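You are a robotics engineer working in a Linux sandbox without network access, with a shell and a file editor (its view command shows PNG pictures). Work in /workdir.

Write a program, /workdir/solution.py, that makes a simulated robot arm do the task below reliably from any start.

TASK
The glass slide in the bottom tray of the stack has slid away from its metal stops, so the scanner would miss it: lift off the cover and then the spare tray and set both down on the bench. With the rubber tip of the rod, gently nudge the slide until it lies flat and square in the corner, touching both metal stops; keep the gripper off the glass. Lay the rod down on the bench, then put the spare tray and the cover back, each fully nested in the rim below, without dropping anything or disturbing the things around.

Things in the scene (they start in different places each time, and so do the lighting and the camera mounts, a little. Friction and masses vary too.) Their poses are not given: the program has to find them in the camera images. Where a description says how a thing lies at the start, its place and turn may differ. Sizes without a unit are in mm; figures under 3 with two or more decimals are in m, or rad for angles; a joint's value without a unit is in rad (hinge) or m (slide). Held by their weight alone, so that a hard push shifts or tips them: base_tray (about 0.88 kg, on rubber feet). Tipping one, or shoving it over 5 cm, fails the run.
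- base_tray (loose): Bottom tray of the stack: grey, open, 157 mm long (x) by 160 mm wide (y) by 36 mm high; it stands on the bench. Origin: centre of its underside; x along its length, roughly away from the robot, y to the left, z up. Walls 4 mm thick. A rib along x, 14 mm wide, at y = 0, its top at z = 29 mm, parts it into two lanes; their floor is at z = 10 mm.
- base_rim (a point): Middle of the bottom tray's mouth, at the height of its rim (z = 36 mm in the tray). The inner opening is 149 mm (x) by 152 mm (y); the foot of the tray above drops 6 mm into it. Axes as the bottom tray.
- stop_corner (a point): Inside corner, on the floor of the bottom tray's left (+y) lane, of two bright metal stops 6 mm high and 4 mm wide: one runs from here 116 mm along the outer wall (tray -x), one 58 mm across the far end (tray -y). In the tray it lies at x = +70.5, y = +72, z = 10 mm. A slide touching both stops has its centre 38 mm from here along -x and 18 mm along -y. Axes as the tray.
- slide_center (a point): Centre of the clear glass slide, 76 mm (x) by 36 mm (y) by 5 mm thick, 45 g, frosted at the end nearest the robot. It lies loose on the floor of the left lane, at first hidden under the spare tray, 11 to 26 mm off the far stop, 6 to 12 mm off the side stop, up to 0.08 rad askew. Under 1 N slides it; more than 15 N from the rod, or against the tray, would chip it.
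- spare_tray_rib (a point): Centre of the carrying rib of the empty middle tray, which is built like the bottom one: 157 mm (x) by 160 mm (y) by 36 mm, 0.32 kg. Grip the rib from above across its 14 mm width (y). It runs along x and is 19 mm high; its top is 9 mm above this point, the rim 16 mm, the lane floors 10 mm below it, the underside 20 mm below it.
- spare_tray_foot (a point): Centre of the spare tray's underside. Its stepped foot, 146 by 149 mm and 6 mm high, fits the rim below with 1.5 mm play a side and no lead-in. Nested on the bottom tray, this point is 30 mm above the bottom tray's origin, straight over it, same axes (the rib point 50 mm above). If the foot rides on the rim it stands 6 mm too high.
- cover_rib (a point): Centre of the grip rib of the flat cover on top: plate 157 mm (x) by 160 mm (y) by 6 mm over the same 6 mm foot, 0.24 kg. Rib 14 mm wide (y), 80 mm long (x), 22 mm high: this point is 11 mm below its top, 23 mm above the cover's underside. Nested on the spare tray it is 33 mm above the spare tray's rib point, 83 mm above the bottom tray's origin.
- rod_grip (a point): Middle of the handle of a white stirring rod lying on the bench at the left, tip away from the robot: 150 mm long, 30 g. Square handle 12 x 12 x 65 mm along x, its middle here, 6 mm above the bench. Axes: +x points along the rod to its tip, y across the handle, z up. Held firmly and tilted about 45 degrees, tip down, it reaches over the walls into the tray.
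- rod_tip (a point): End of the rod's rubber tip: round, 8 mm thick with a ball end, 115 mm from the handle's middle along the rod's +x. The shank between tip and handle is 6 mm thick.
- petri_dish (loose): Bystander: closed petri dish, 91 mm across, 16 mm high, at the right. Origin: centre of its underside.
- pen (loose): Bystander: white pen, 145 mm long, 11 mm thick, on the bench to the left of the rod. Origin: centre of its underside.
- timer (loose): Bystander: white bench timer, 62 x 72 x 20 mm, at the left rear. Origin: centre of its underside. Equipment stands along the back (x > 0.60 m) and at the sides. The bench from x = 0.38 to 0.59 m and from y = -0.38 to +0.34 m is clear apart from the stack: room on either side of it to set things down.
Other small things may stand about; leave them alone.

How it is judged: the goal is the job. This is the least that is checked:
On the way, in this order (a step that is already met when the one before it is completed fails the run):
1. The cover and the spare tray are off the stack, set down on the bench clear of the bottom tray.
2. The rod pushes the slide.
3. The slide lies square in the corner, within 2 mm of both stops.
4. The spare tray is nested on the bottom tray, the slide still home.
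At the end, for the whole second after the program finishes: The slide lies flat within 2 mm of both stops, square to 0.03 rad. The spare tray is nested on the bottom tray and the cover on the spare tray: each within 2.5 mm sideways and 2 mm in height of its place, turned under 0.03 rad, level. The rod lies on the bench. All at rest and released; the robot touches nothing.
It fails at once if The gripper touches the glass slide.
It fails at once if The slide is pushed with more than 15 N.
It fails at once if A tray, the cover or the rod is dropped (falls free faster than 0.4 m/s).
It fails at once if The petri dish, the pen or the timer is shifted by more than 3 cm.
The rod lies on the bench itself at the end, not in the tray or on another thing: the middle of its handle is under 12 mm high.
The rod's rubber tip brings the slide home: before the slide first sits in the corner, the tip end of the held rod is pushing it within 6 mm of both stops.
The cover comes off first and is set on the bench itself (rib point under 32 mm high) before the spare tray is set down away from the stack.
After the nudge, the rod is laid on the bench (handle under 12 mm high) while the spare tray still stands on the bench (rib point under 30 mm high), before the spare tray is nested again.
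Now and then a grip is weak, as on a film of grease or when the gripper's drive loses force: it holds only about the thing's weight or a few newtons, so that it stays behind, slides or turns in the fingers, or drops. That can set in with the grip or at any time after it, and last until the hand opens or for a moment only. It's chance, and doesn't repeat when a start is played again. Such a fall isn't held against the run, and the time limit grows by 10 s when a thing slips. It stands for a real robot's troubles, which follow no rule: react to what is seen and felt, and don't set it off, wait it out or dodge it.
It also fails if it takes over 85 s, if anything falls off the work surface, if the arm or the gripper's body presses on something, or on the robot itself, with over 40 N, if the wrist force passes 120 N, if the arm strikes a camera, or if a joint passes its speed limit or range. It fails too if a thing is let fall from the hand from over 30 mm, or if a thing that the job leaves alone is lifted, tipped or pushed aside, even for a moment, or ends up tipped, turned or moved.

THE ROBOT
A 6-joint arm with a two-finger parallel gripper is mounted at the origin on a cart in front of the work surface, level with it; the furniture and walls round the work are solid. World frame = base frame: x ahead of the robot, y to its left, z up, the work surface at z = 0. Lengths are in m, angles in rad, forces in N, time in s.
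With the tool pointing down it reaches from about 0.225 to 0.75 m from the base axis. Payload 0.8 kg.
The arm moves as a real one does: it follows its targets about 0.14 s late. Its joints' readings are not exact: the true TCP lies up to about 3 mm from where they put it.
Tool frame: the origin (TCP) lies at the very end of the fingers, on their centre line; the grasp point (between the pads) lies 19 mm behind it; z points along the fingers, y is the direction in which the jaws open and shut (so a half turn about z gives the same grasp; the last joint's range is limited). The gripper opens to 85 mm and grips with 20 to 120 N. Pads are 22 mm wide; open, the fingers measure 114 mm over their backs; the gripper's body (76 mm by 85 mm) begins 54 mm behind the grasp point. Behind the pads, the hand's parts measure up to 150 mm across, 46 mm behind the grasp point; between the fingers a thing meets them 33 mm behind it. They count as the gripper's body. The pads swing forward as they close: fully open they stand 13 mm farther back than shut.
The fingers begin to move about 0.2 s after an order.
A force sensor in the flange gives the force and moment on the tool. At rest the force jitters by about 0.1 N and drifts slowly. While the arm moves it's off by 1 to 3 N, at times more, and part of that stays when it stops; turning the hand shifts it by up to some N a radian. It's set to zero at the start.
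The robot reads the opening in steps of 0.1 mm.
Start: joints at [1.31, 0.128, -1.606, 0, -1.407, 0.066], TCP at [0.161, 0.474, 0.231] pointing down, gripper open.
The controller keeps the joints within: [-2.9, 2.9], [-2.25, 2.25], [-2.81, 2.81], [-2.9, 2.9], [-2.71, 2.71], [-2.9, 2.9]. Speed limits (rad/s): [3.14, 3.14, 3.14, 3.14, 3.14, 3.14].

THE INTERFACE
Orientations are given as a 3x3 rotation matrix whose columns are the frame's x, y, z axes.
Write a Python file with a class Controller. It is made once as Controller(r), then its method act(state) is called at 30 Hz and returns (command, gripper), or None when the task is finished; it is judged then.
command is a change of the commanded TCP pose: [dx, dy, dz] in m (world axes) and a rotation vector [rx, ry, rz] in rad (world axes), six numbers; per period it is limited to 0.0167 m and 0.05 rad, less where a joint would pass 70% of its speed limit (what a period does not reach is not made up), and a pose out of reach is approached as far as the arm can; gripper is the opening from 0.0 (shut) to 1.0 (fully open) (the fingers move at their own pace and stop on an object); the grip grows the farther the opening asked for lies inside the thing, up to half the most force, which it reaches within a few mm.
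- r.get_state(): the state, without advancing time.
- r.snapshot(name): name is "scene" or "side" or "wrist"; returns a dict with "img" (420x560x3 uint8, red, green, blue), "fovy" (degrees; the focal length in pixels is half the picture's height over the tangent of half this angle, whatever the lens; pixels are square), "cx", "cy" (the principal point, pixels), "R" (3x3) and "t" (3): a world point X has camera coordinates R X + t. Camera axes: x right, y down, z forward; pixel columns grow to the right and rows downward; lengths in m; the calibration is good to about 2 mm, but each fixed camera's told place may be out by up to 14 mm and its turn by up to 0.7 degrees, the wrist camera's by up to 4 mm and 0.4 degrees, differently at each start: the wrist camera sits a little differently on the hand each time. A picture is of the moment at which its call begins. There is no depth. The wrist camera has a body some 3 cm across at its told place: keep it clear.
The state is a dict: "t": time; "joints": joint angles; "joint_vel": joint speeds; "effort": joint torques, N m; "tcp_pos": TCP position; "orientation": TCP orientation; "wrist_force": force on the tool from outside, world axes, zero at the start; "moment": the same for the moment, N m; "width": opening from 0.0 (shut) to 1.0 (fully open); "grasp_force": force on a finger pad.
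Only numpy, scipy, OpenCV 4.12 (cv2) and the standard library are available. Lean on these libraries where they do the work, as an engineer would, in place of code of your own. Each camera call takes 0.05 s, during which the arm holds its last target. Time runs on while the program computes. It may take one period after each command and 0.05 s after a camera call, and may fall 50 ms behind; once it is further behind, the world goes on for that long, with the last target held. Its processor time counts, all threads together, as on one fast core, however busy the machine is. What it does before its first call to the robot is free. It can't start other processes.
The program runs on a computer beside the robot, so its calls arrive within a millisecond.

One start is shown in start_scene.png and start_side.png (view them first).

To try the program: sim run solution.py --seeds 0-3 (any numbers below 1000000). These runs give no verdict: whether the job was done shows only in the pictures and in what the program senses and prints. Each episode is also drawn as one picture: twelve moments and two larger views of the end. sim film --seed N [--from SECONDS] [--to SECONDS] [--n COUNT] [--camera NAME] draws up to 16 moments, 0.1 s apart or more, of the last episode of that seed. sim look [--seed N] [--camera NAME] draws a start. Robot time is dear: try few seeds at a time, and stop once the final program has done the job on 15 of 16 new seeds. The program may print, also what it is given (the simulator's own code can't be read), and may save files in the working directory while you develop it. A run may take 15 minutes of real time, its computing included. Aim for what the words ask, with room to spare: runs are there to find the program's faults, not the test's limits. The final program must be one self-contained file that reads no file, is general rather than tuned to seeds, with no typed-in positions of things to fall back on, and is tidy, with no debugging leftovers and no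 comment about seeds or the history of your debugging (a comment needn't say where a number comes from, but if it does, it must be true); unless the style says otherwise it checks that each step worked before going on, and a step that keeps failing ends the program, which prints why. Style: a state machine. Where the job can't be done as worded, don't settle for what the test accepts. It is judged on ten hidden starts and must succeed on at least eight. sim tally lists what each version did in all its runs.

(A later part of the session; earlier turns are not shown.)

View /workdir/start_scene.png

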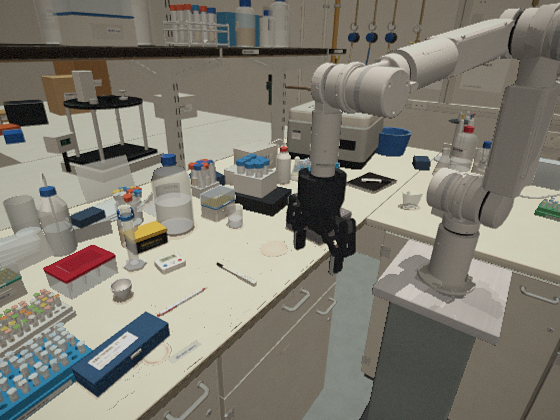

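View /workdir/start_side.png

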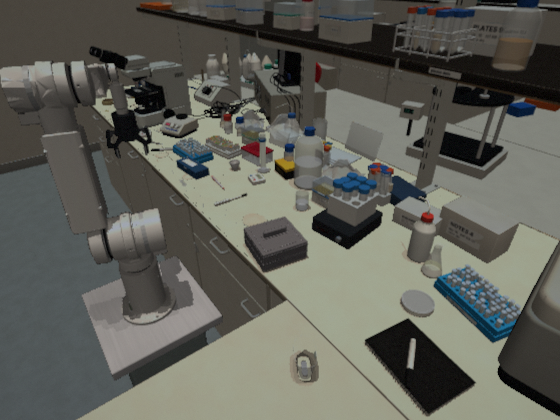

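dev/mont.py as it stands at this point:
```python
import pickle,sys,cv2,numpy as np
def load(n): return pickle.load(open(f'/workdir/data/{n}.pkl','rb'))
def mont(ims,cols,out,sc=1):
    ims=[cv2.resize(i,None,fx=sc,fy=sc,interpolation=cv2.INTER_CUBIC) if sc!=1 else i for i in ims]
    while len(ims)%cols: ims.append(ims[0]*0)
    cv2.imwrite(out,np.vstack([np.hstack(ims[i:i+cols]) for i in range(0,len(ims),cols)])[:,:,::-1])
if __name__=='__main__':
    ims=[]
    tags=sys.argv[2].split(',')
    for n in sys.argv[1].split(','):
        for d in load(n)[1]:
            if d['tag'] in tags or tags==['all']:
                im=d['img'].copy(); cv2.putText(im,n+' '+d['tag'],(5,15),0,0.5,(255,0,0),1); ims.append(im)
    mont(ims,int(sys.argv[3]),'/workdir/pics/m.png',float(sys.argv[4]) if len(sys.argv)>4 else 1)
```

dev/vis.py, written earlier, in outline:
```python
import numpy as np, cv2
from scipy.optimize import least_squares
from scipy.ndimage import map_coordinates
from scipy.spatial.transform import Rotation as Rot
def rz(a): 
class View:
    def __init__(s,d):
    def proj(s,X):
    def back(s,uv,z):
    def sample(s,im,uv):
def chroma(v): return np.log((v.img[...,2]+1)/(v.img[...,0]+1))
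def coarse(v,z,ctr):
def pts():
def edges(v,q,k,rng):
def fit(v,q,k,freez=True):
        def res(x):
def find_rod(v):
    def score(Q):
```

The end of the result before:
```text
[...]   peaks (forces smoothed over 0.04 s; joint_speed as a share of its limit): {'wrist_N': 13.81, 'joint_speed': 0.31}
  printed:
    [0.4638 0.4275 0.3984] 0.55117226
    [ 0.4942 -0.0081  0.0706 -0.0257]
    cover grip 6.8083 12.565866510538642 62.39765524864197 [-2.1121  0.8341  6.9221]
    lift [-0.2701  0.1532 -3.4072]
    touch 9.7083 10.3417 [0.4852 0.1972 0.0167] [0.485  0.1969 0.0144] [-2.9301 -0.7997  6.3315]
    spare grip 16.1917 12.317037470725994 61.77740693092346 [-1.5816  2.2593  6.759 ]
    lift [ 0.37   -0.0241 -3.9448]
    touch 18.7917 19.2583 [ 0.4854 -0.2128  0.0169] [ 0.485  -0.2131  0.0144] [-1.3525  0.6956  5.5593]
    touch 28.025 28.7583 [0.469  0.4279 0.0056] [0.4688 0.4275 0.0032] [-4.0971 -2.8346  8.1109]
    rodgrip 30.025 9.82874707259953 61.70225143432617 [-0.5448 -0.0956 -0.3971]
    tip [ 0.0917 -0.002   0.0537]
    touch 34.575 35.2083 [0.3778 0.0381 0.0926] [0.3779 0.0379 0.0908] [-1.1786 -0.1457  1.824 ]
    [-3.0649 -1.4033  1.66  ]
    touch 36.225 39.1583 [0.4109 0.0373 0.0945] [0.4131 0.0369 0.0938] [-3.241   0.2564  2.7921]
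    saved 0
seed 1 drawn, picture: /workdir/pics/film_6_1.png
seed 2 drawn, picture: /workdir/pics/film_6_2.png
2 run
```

```bash
cd /workdir; python3 dev/mont.py p2_0 cover_grip,cover_lift,cover_set,spare,spare_lift,spare_set,base,slide,slide2 3; cp pics/m.png pics/m1.png; python3 dev/mont.py p2_0 rod,rodnear,rodgrip,rodlift,over,floor,pushed,after,after2 3
```

View /workdir/pics/m1.png

View /workdir/pics/m.png

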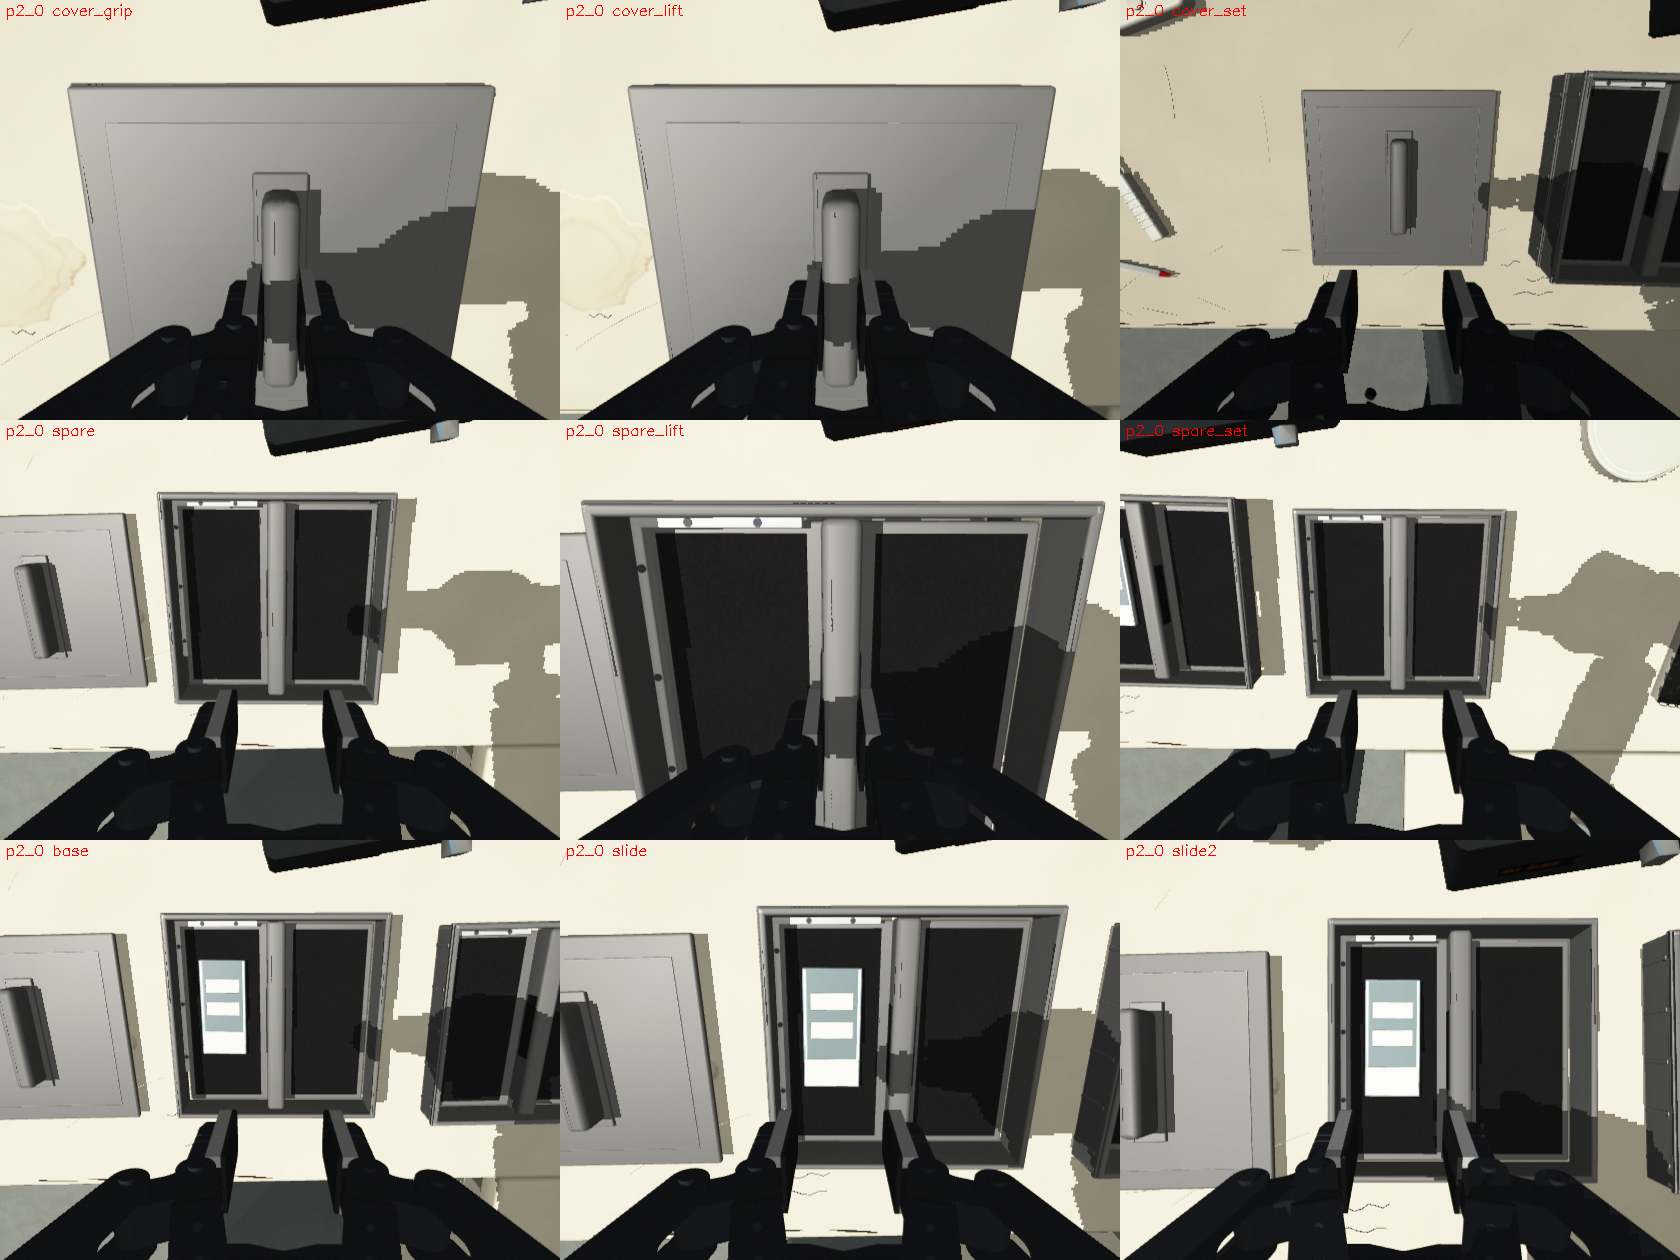

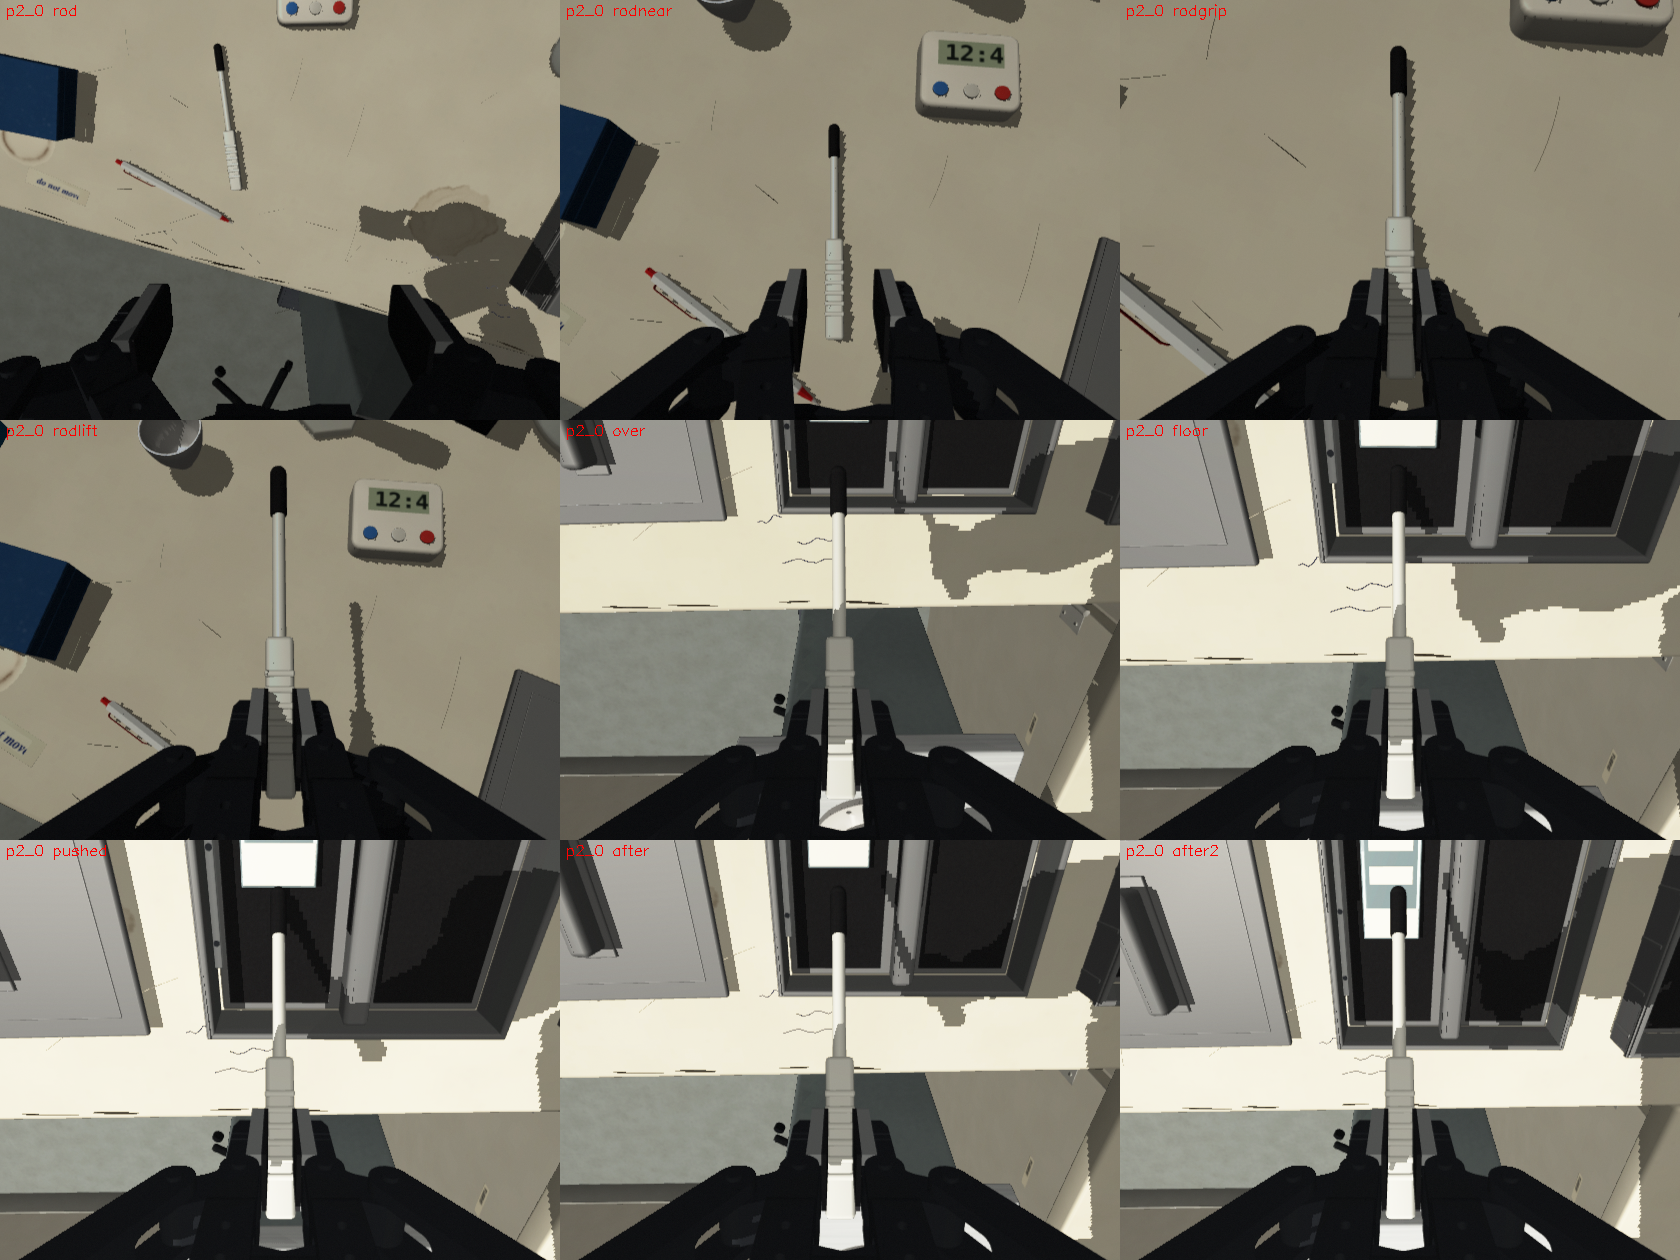

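```bash
cd /workdir; cat > dev/plot.py <<'E'
import sys; sys.path.insert(0,'/workdir/dev')
from mont import *
def plot(t,series,out,W=1700,H=210):
    rows=[]
    for name,Y in series:
        Y=np.array(Y,float).reshape(len(t),-1); im=np.full((H,W,3),255,np.uint8); lo,hi=Y.min(),Y.max()+1e-9
        X=(t-t[0])/(t[-1]-t[0])*(W-60)+55
        for s in range(int(t[0])+1,int(t[-1])+1):
            x=int((s-t[0])/(t[-1]-t[0])*(W-60)+55); cv2.line(im,(x,0),(x,H),(225,225,225)); cv2.putText(im,str(s),(x,H-2),0,.35,(0,0,0))
        for v in np.linspace(lo,hi,5):
            y=int(H-12-(v-lo)/(hi-lo)*(H-24)); cv2.line(im,(55,y),(W,y),(225,225,225)); cv2.putText(im,'%.2f'%v,(0,y+4),0,.38,(0,0,0))
        for j in range(Y.shape[1]):
            cv2.polylines(im,[np.c_[X,H-12-(Y[:,j]-lo)/(hi-lo)*(H-24)].astype(np.int32)],False,[(0,0,220),(0,150,0),(220,0,0)][j%3],1,cv2.LINE_AA)
        cv2.putText(im,name,(60,14),0,.5,(0,0,0)); rows.append(im)
    cv2.imwrite(out,np.vstack(rows))
if __name__=='__main__':
    log=load(sys.argv[1])[0]; a,b=float(sys.argv[2]),float(sys.argv[3]); log=[l for l in log if a<=l['t']<=b]
    g=lambda k:np.array([l[k] for l in log]); t=g('t')
    plot(t,[('F',g('wrist_force')-g('wrist_force')[0]),('M',g('moment')-g('moment')[0]),('err mm',np.clip((g('tcp_pos')-g('cp'))*1e3,-4,4)),('pos',g('tcp_pos')),('w,gf',np.c_[g('width')*85,g('grasp_force')])],'/workdir/pics/p.png')
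E
python3 dev/plot.py p2_0 4 22; cp pics/p.png pics/p1.png; python3 dev/plot.py p2_0 33.5 41; python3 - <<'E'
import sys; sys.path.insert(0,'dev')
from mont import *
S={d['tag']:d for d in load('p2_0')[1]}
mont([S['slide']['img'][50:340,170:530],S['slide2']['img'][60:350,170:530]],2,'pics/m.png',2.5)
for t in S: im=S[t]['img']; print(t,im[40,150],im.mean())
E
```

View /workdir/pics/p1.png

View /workdir/pics/p.png

View /workdir/pics/m.png

```text
rod [166 158 135] 110.06683390022675
stack [200 192 165] 125.91168225623582
cover_grip [240 236 217] 148.0632568027211
cover_lift [239 235 215] 146.87547335600908
cover_down [239 234 213] 148.43146825396826
cover_set [209 202 175] 123.09281037414966
spare [244 240 223] 138.24566326530612
spare_grip [246 242 227] 103.58451955782313
spare_lift [246 242 228] 104.94024376417234
spare_down [246 242 227] 103.36441609977324
spare_set [244 241 226] 136.78575538548753
base [245 241 225] 131.1973441043084
slide [244 240 225] 131.1507213718821
slide2 [245 241 225] 130.32267148526077
rodnear [150 144 124] 110.0195138888889
rodgrip [146 138 117] 113.33613520408163
rodlift [153 147 126] 107.64245181405896
over [145 143 137] 112.27460459183673
floor [238 233 212] 116.37204081632653
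pushed [245 242 225] 121.40714569160998
after [132 127 109] 119.18669501133787
after2 [142 137 118] 121.18082624716553
```

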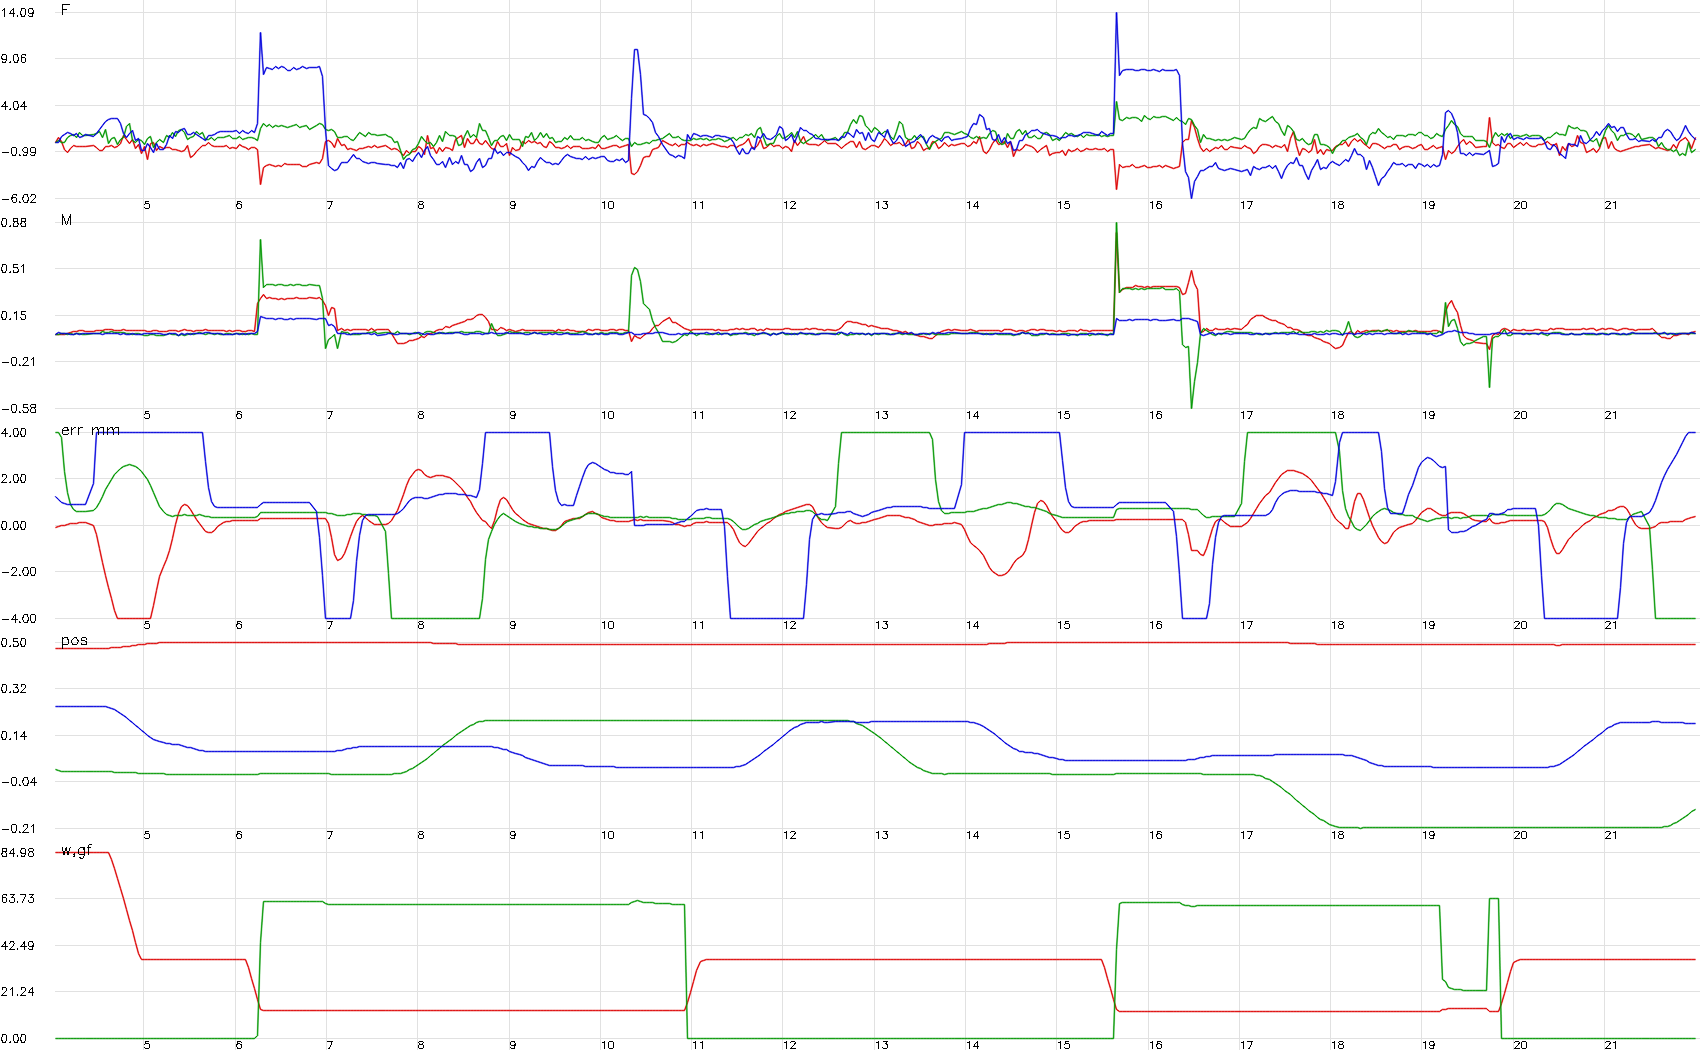

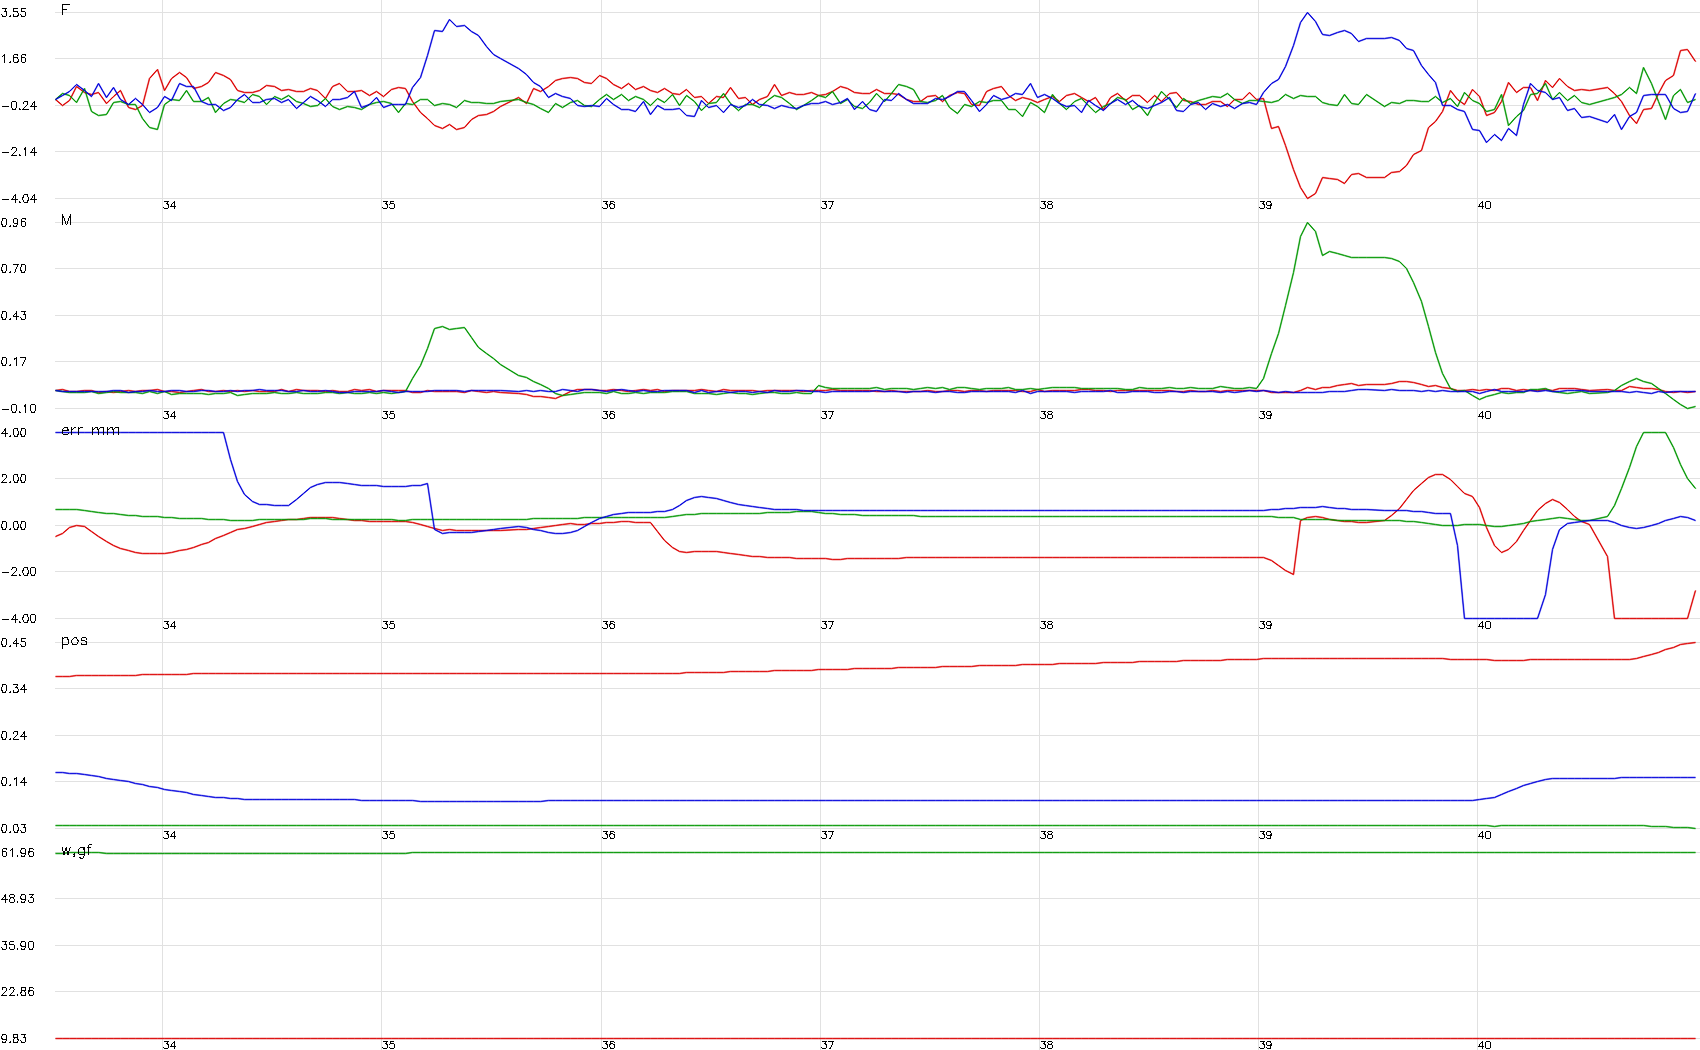

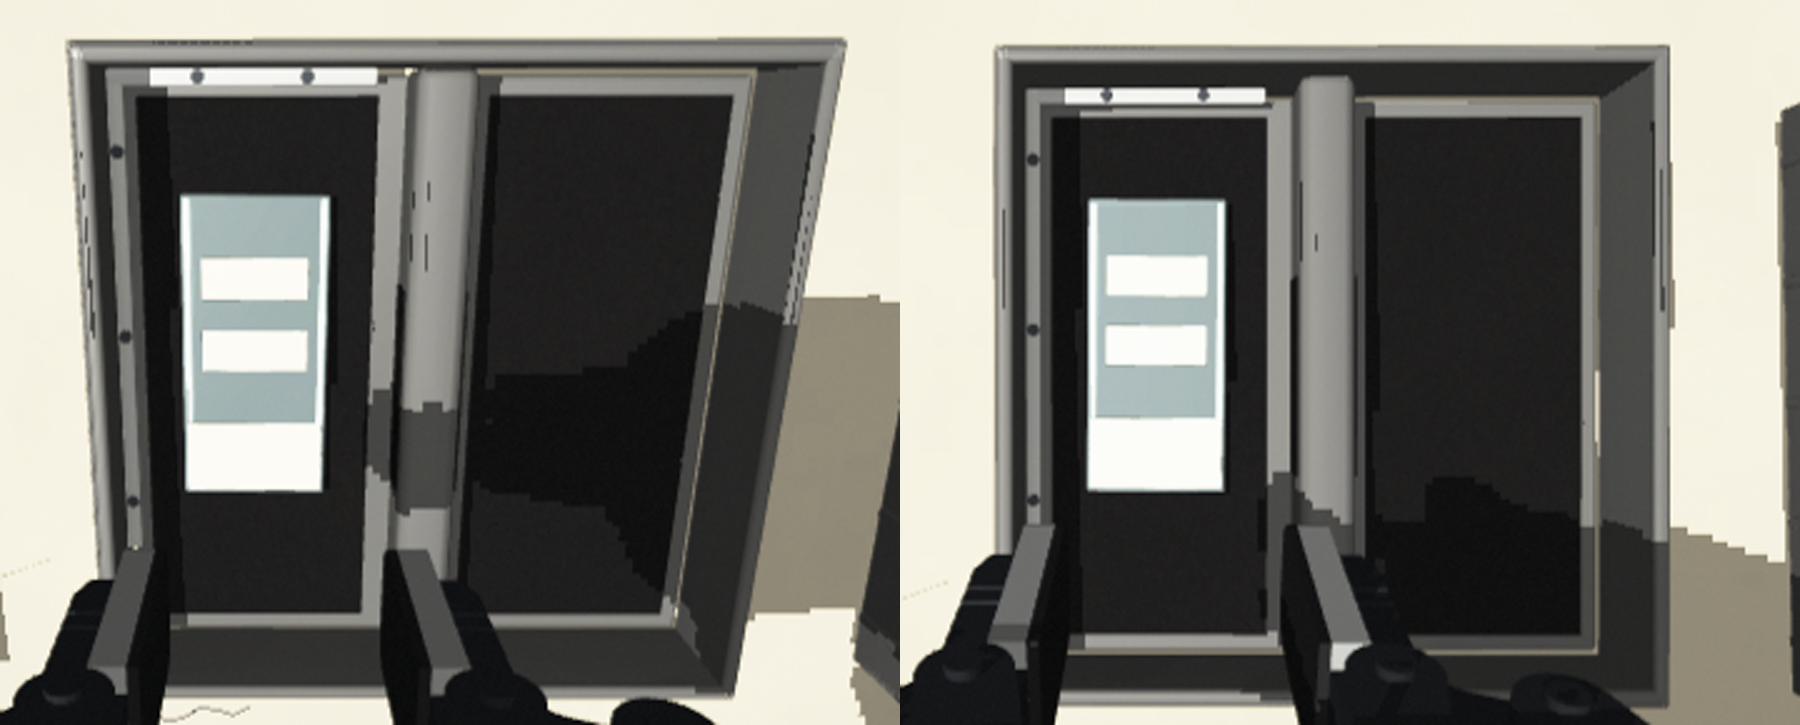

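```bash
cd /workdir; cat > dev/a5.py <<'E'
import sys; sys.path.insert(0,'dev')
from mont import *; from vis import *
np.set_printoptions(precision=3,suppress=True,linewidth=200)
S={d['tag']:d for d in load('p2_0')[1]}
A=np.vstack([cv2.blur(d['img'].astype(np.float32),(5,5))[:260:3,::3].reshape(-1,3) for d in S.values()])
A=A[(A[:,0]-A[:,2]>12)&(A[:,0]-A[:,1]<12)&(A[:,0]>A[:,1])]
for r in list(range(60,230,15))+list(range(230,250,2)):
    m=abs(A[:,0]-r)<1
    if m.sum()>20:
        b=np.median(A[m,2]); 
        def inv(y,k,kind):
            u=np.clip((y-k)/(255-k),0,.99); return y if y<k else k+(255-k)*(np.arctanh(u) if kind==0 else -np.log(1-u))
        print(r,b,round(b/r,3),[round(inv(b,k,kd)/inv(r,k,kd),3) for k,kd in ((150,0),(178,0),(178,1),(190,1),(204,1))])
v=View(S['base']); q=np.array([.4942,-.008,.036,-.0257]); q,r=fit(v,q,-.085); print(q*1000,np.median(abs(r)))
ims=[]
for z in (.010,.015):
    g=np.arange(0.09,-0.09,-0.0002); X,Y=np.meshgrid(g,g,indexing='ij')
    P=np.dstack([X,Y,0*X+z-.036])@rz(q[3]).T+q[:3]
    o=v.sample(v.img,v.proj(P)).astype(np.uint8)
    for k in range(0,900,50): o[k,::6]=(255,0,0); o[::6,k]=(255,0,0)
    ims.append(o)
mont(ims,2,'pics/m.png')
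ims=[]
for n in ['p1_0','p1_1','p1_2','p2_0']:
    d=load(n)[1][1]; ims.append(d['img'][265:365,110:440]); v=View(d); O=np.array(d['st']['orientation'])
print(v.proj(np.array([[.011,.0425,-.013],[-.011,.0425,-.013],[.011,-.0425,-.013],[.011,.0425,-.05]])@O.T+d['st']['tcp_pos']))
mont(ims,2,'pics/m1.png',2.5)
E
python3 dev/a5.py
```

View /workdir/pics/m.png

View /workdir/pics/m1.png

```text
75 59.24 0.79 [np.float32(0.79), np.float32(0.79), np.float32(0.79), np.float32(0.79), np.float32(0.79)]
90 74.32 0.826 [np.float32(0.826), np.float32(0.826), np.float32(0.826), np.float32(0.826), np.float32(0.826)]
105 85.86 0.818 [np.float32(0.818), np.float32(0.818), np.float32(0.818), np.float32(0.818), np.float32(0.818)]
120 100.8 0.84 [np.float32(0.84), np.float32(0.84), np.float32(0.84), np.float32(0.84), np.float32(0.84)]
135 111.48 0.826 [np.float32(0.826), np.float32(0.826), np.float32(0.826), np.float32(0.826), np.float32(0.826)]
150 122.32 0.815 [np.float64(0.815), np.float32(0.815), np.float32(0.815), np.float32(0.815), np.float32(0.815)]
165 135.8 0.823 [np.float64(0.823), np.float32(0.823), np.float32(0.823), np.float32(0.823), np.float32(0.823)]
180 160.12 0.89 [np.float64(0.886), np.float64(0.89), np.float64(0.889), np.float32(0.89), np.float32(0.89)]
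195 173.24 0.888 [np.float64(0.876), np.float64(0.887), np.float64(0.878), np.float64(0.887), np.float32(0.888)]
210 176.4 0.84 [np.float64(0.811), np.float64(0.832), np.float64(0.804), np.float64(0.825), np.float64(0.838)]
225 203.84 0.906 [np.float64(0.858), np.float64(0.881), np.float64(0.836), np.float64(0.856), np.float64(0.882)]
230 199.32 0.867 [np.float64(0.798), np.float64(0.829), np.float64(0.767), np.float64(0.794), np.float64(0.829)]
232 201.68 0.869 [np.float64(0.795), np.float64(0.826), np.float64(0.761), np.float64(0.788), np.float64(0.824)]
234 211.62 0.904 [np.float64(0.832), np.float64(0.859), np.float64(0.799), np.float64(0.821), np.float64(0.852)]
236 209.8 0.889 [np.float64(0.804), np.float64(0.836), np.float64(0.766), np.float64(0.791), np.float64(0.826)]
238 212.0 0.891 [np.float64(0.797), np.float64(0.83), np.float64(0.757), np.float64(0.782), np.float64(0.818)]
240 215.36 0.897 [np.float64(0.796), np.float64(0.83), np.float64(0.754), np.float64(0.779), np.float64(0.814)]
242 219.48 0.907 [np.float64(0.798), np.float64(0.832), np.float64(0.754), np.float64(0.778), np.float64(0.813)]
244 224.32 0.919 [np.float64(0.804), np.float64(0.837), np.float64(0.759), np.float64(0.782), np.float64(0.815)]
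246 227.08 0.923 [np.float64(0.794), np.float64(0.828), np.float64(0.746), np.float64(0.769), np.float64(0.803)]
248 229.56 0.926 [np.float64(0.777), np.float64(0.814), np.float64(0.726), np.float64(0.75), np.float64(0.784)]
[494.787  -7.974  36.856 -25.791] 0.13902037506148304
[[390.027 270.249]
 [385.    320.515]
 [166.155 270.39 ]
 [428.017 328.475]]
```

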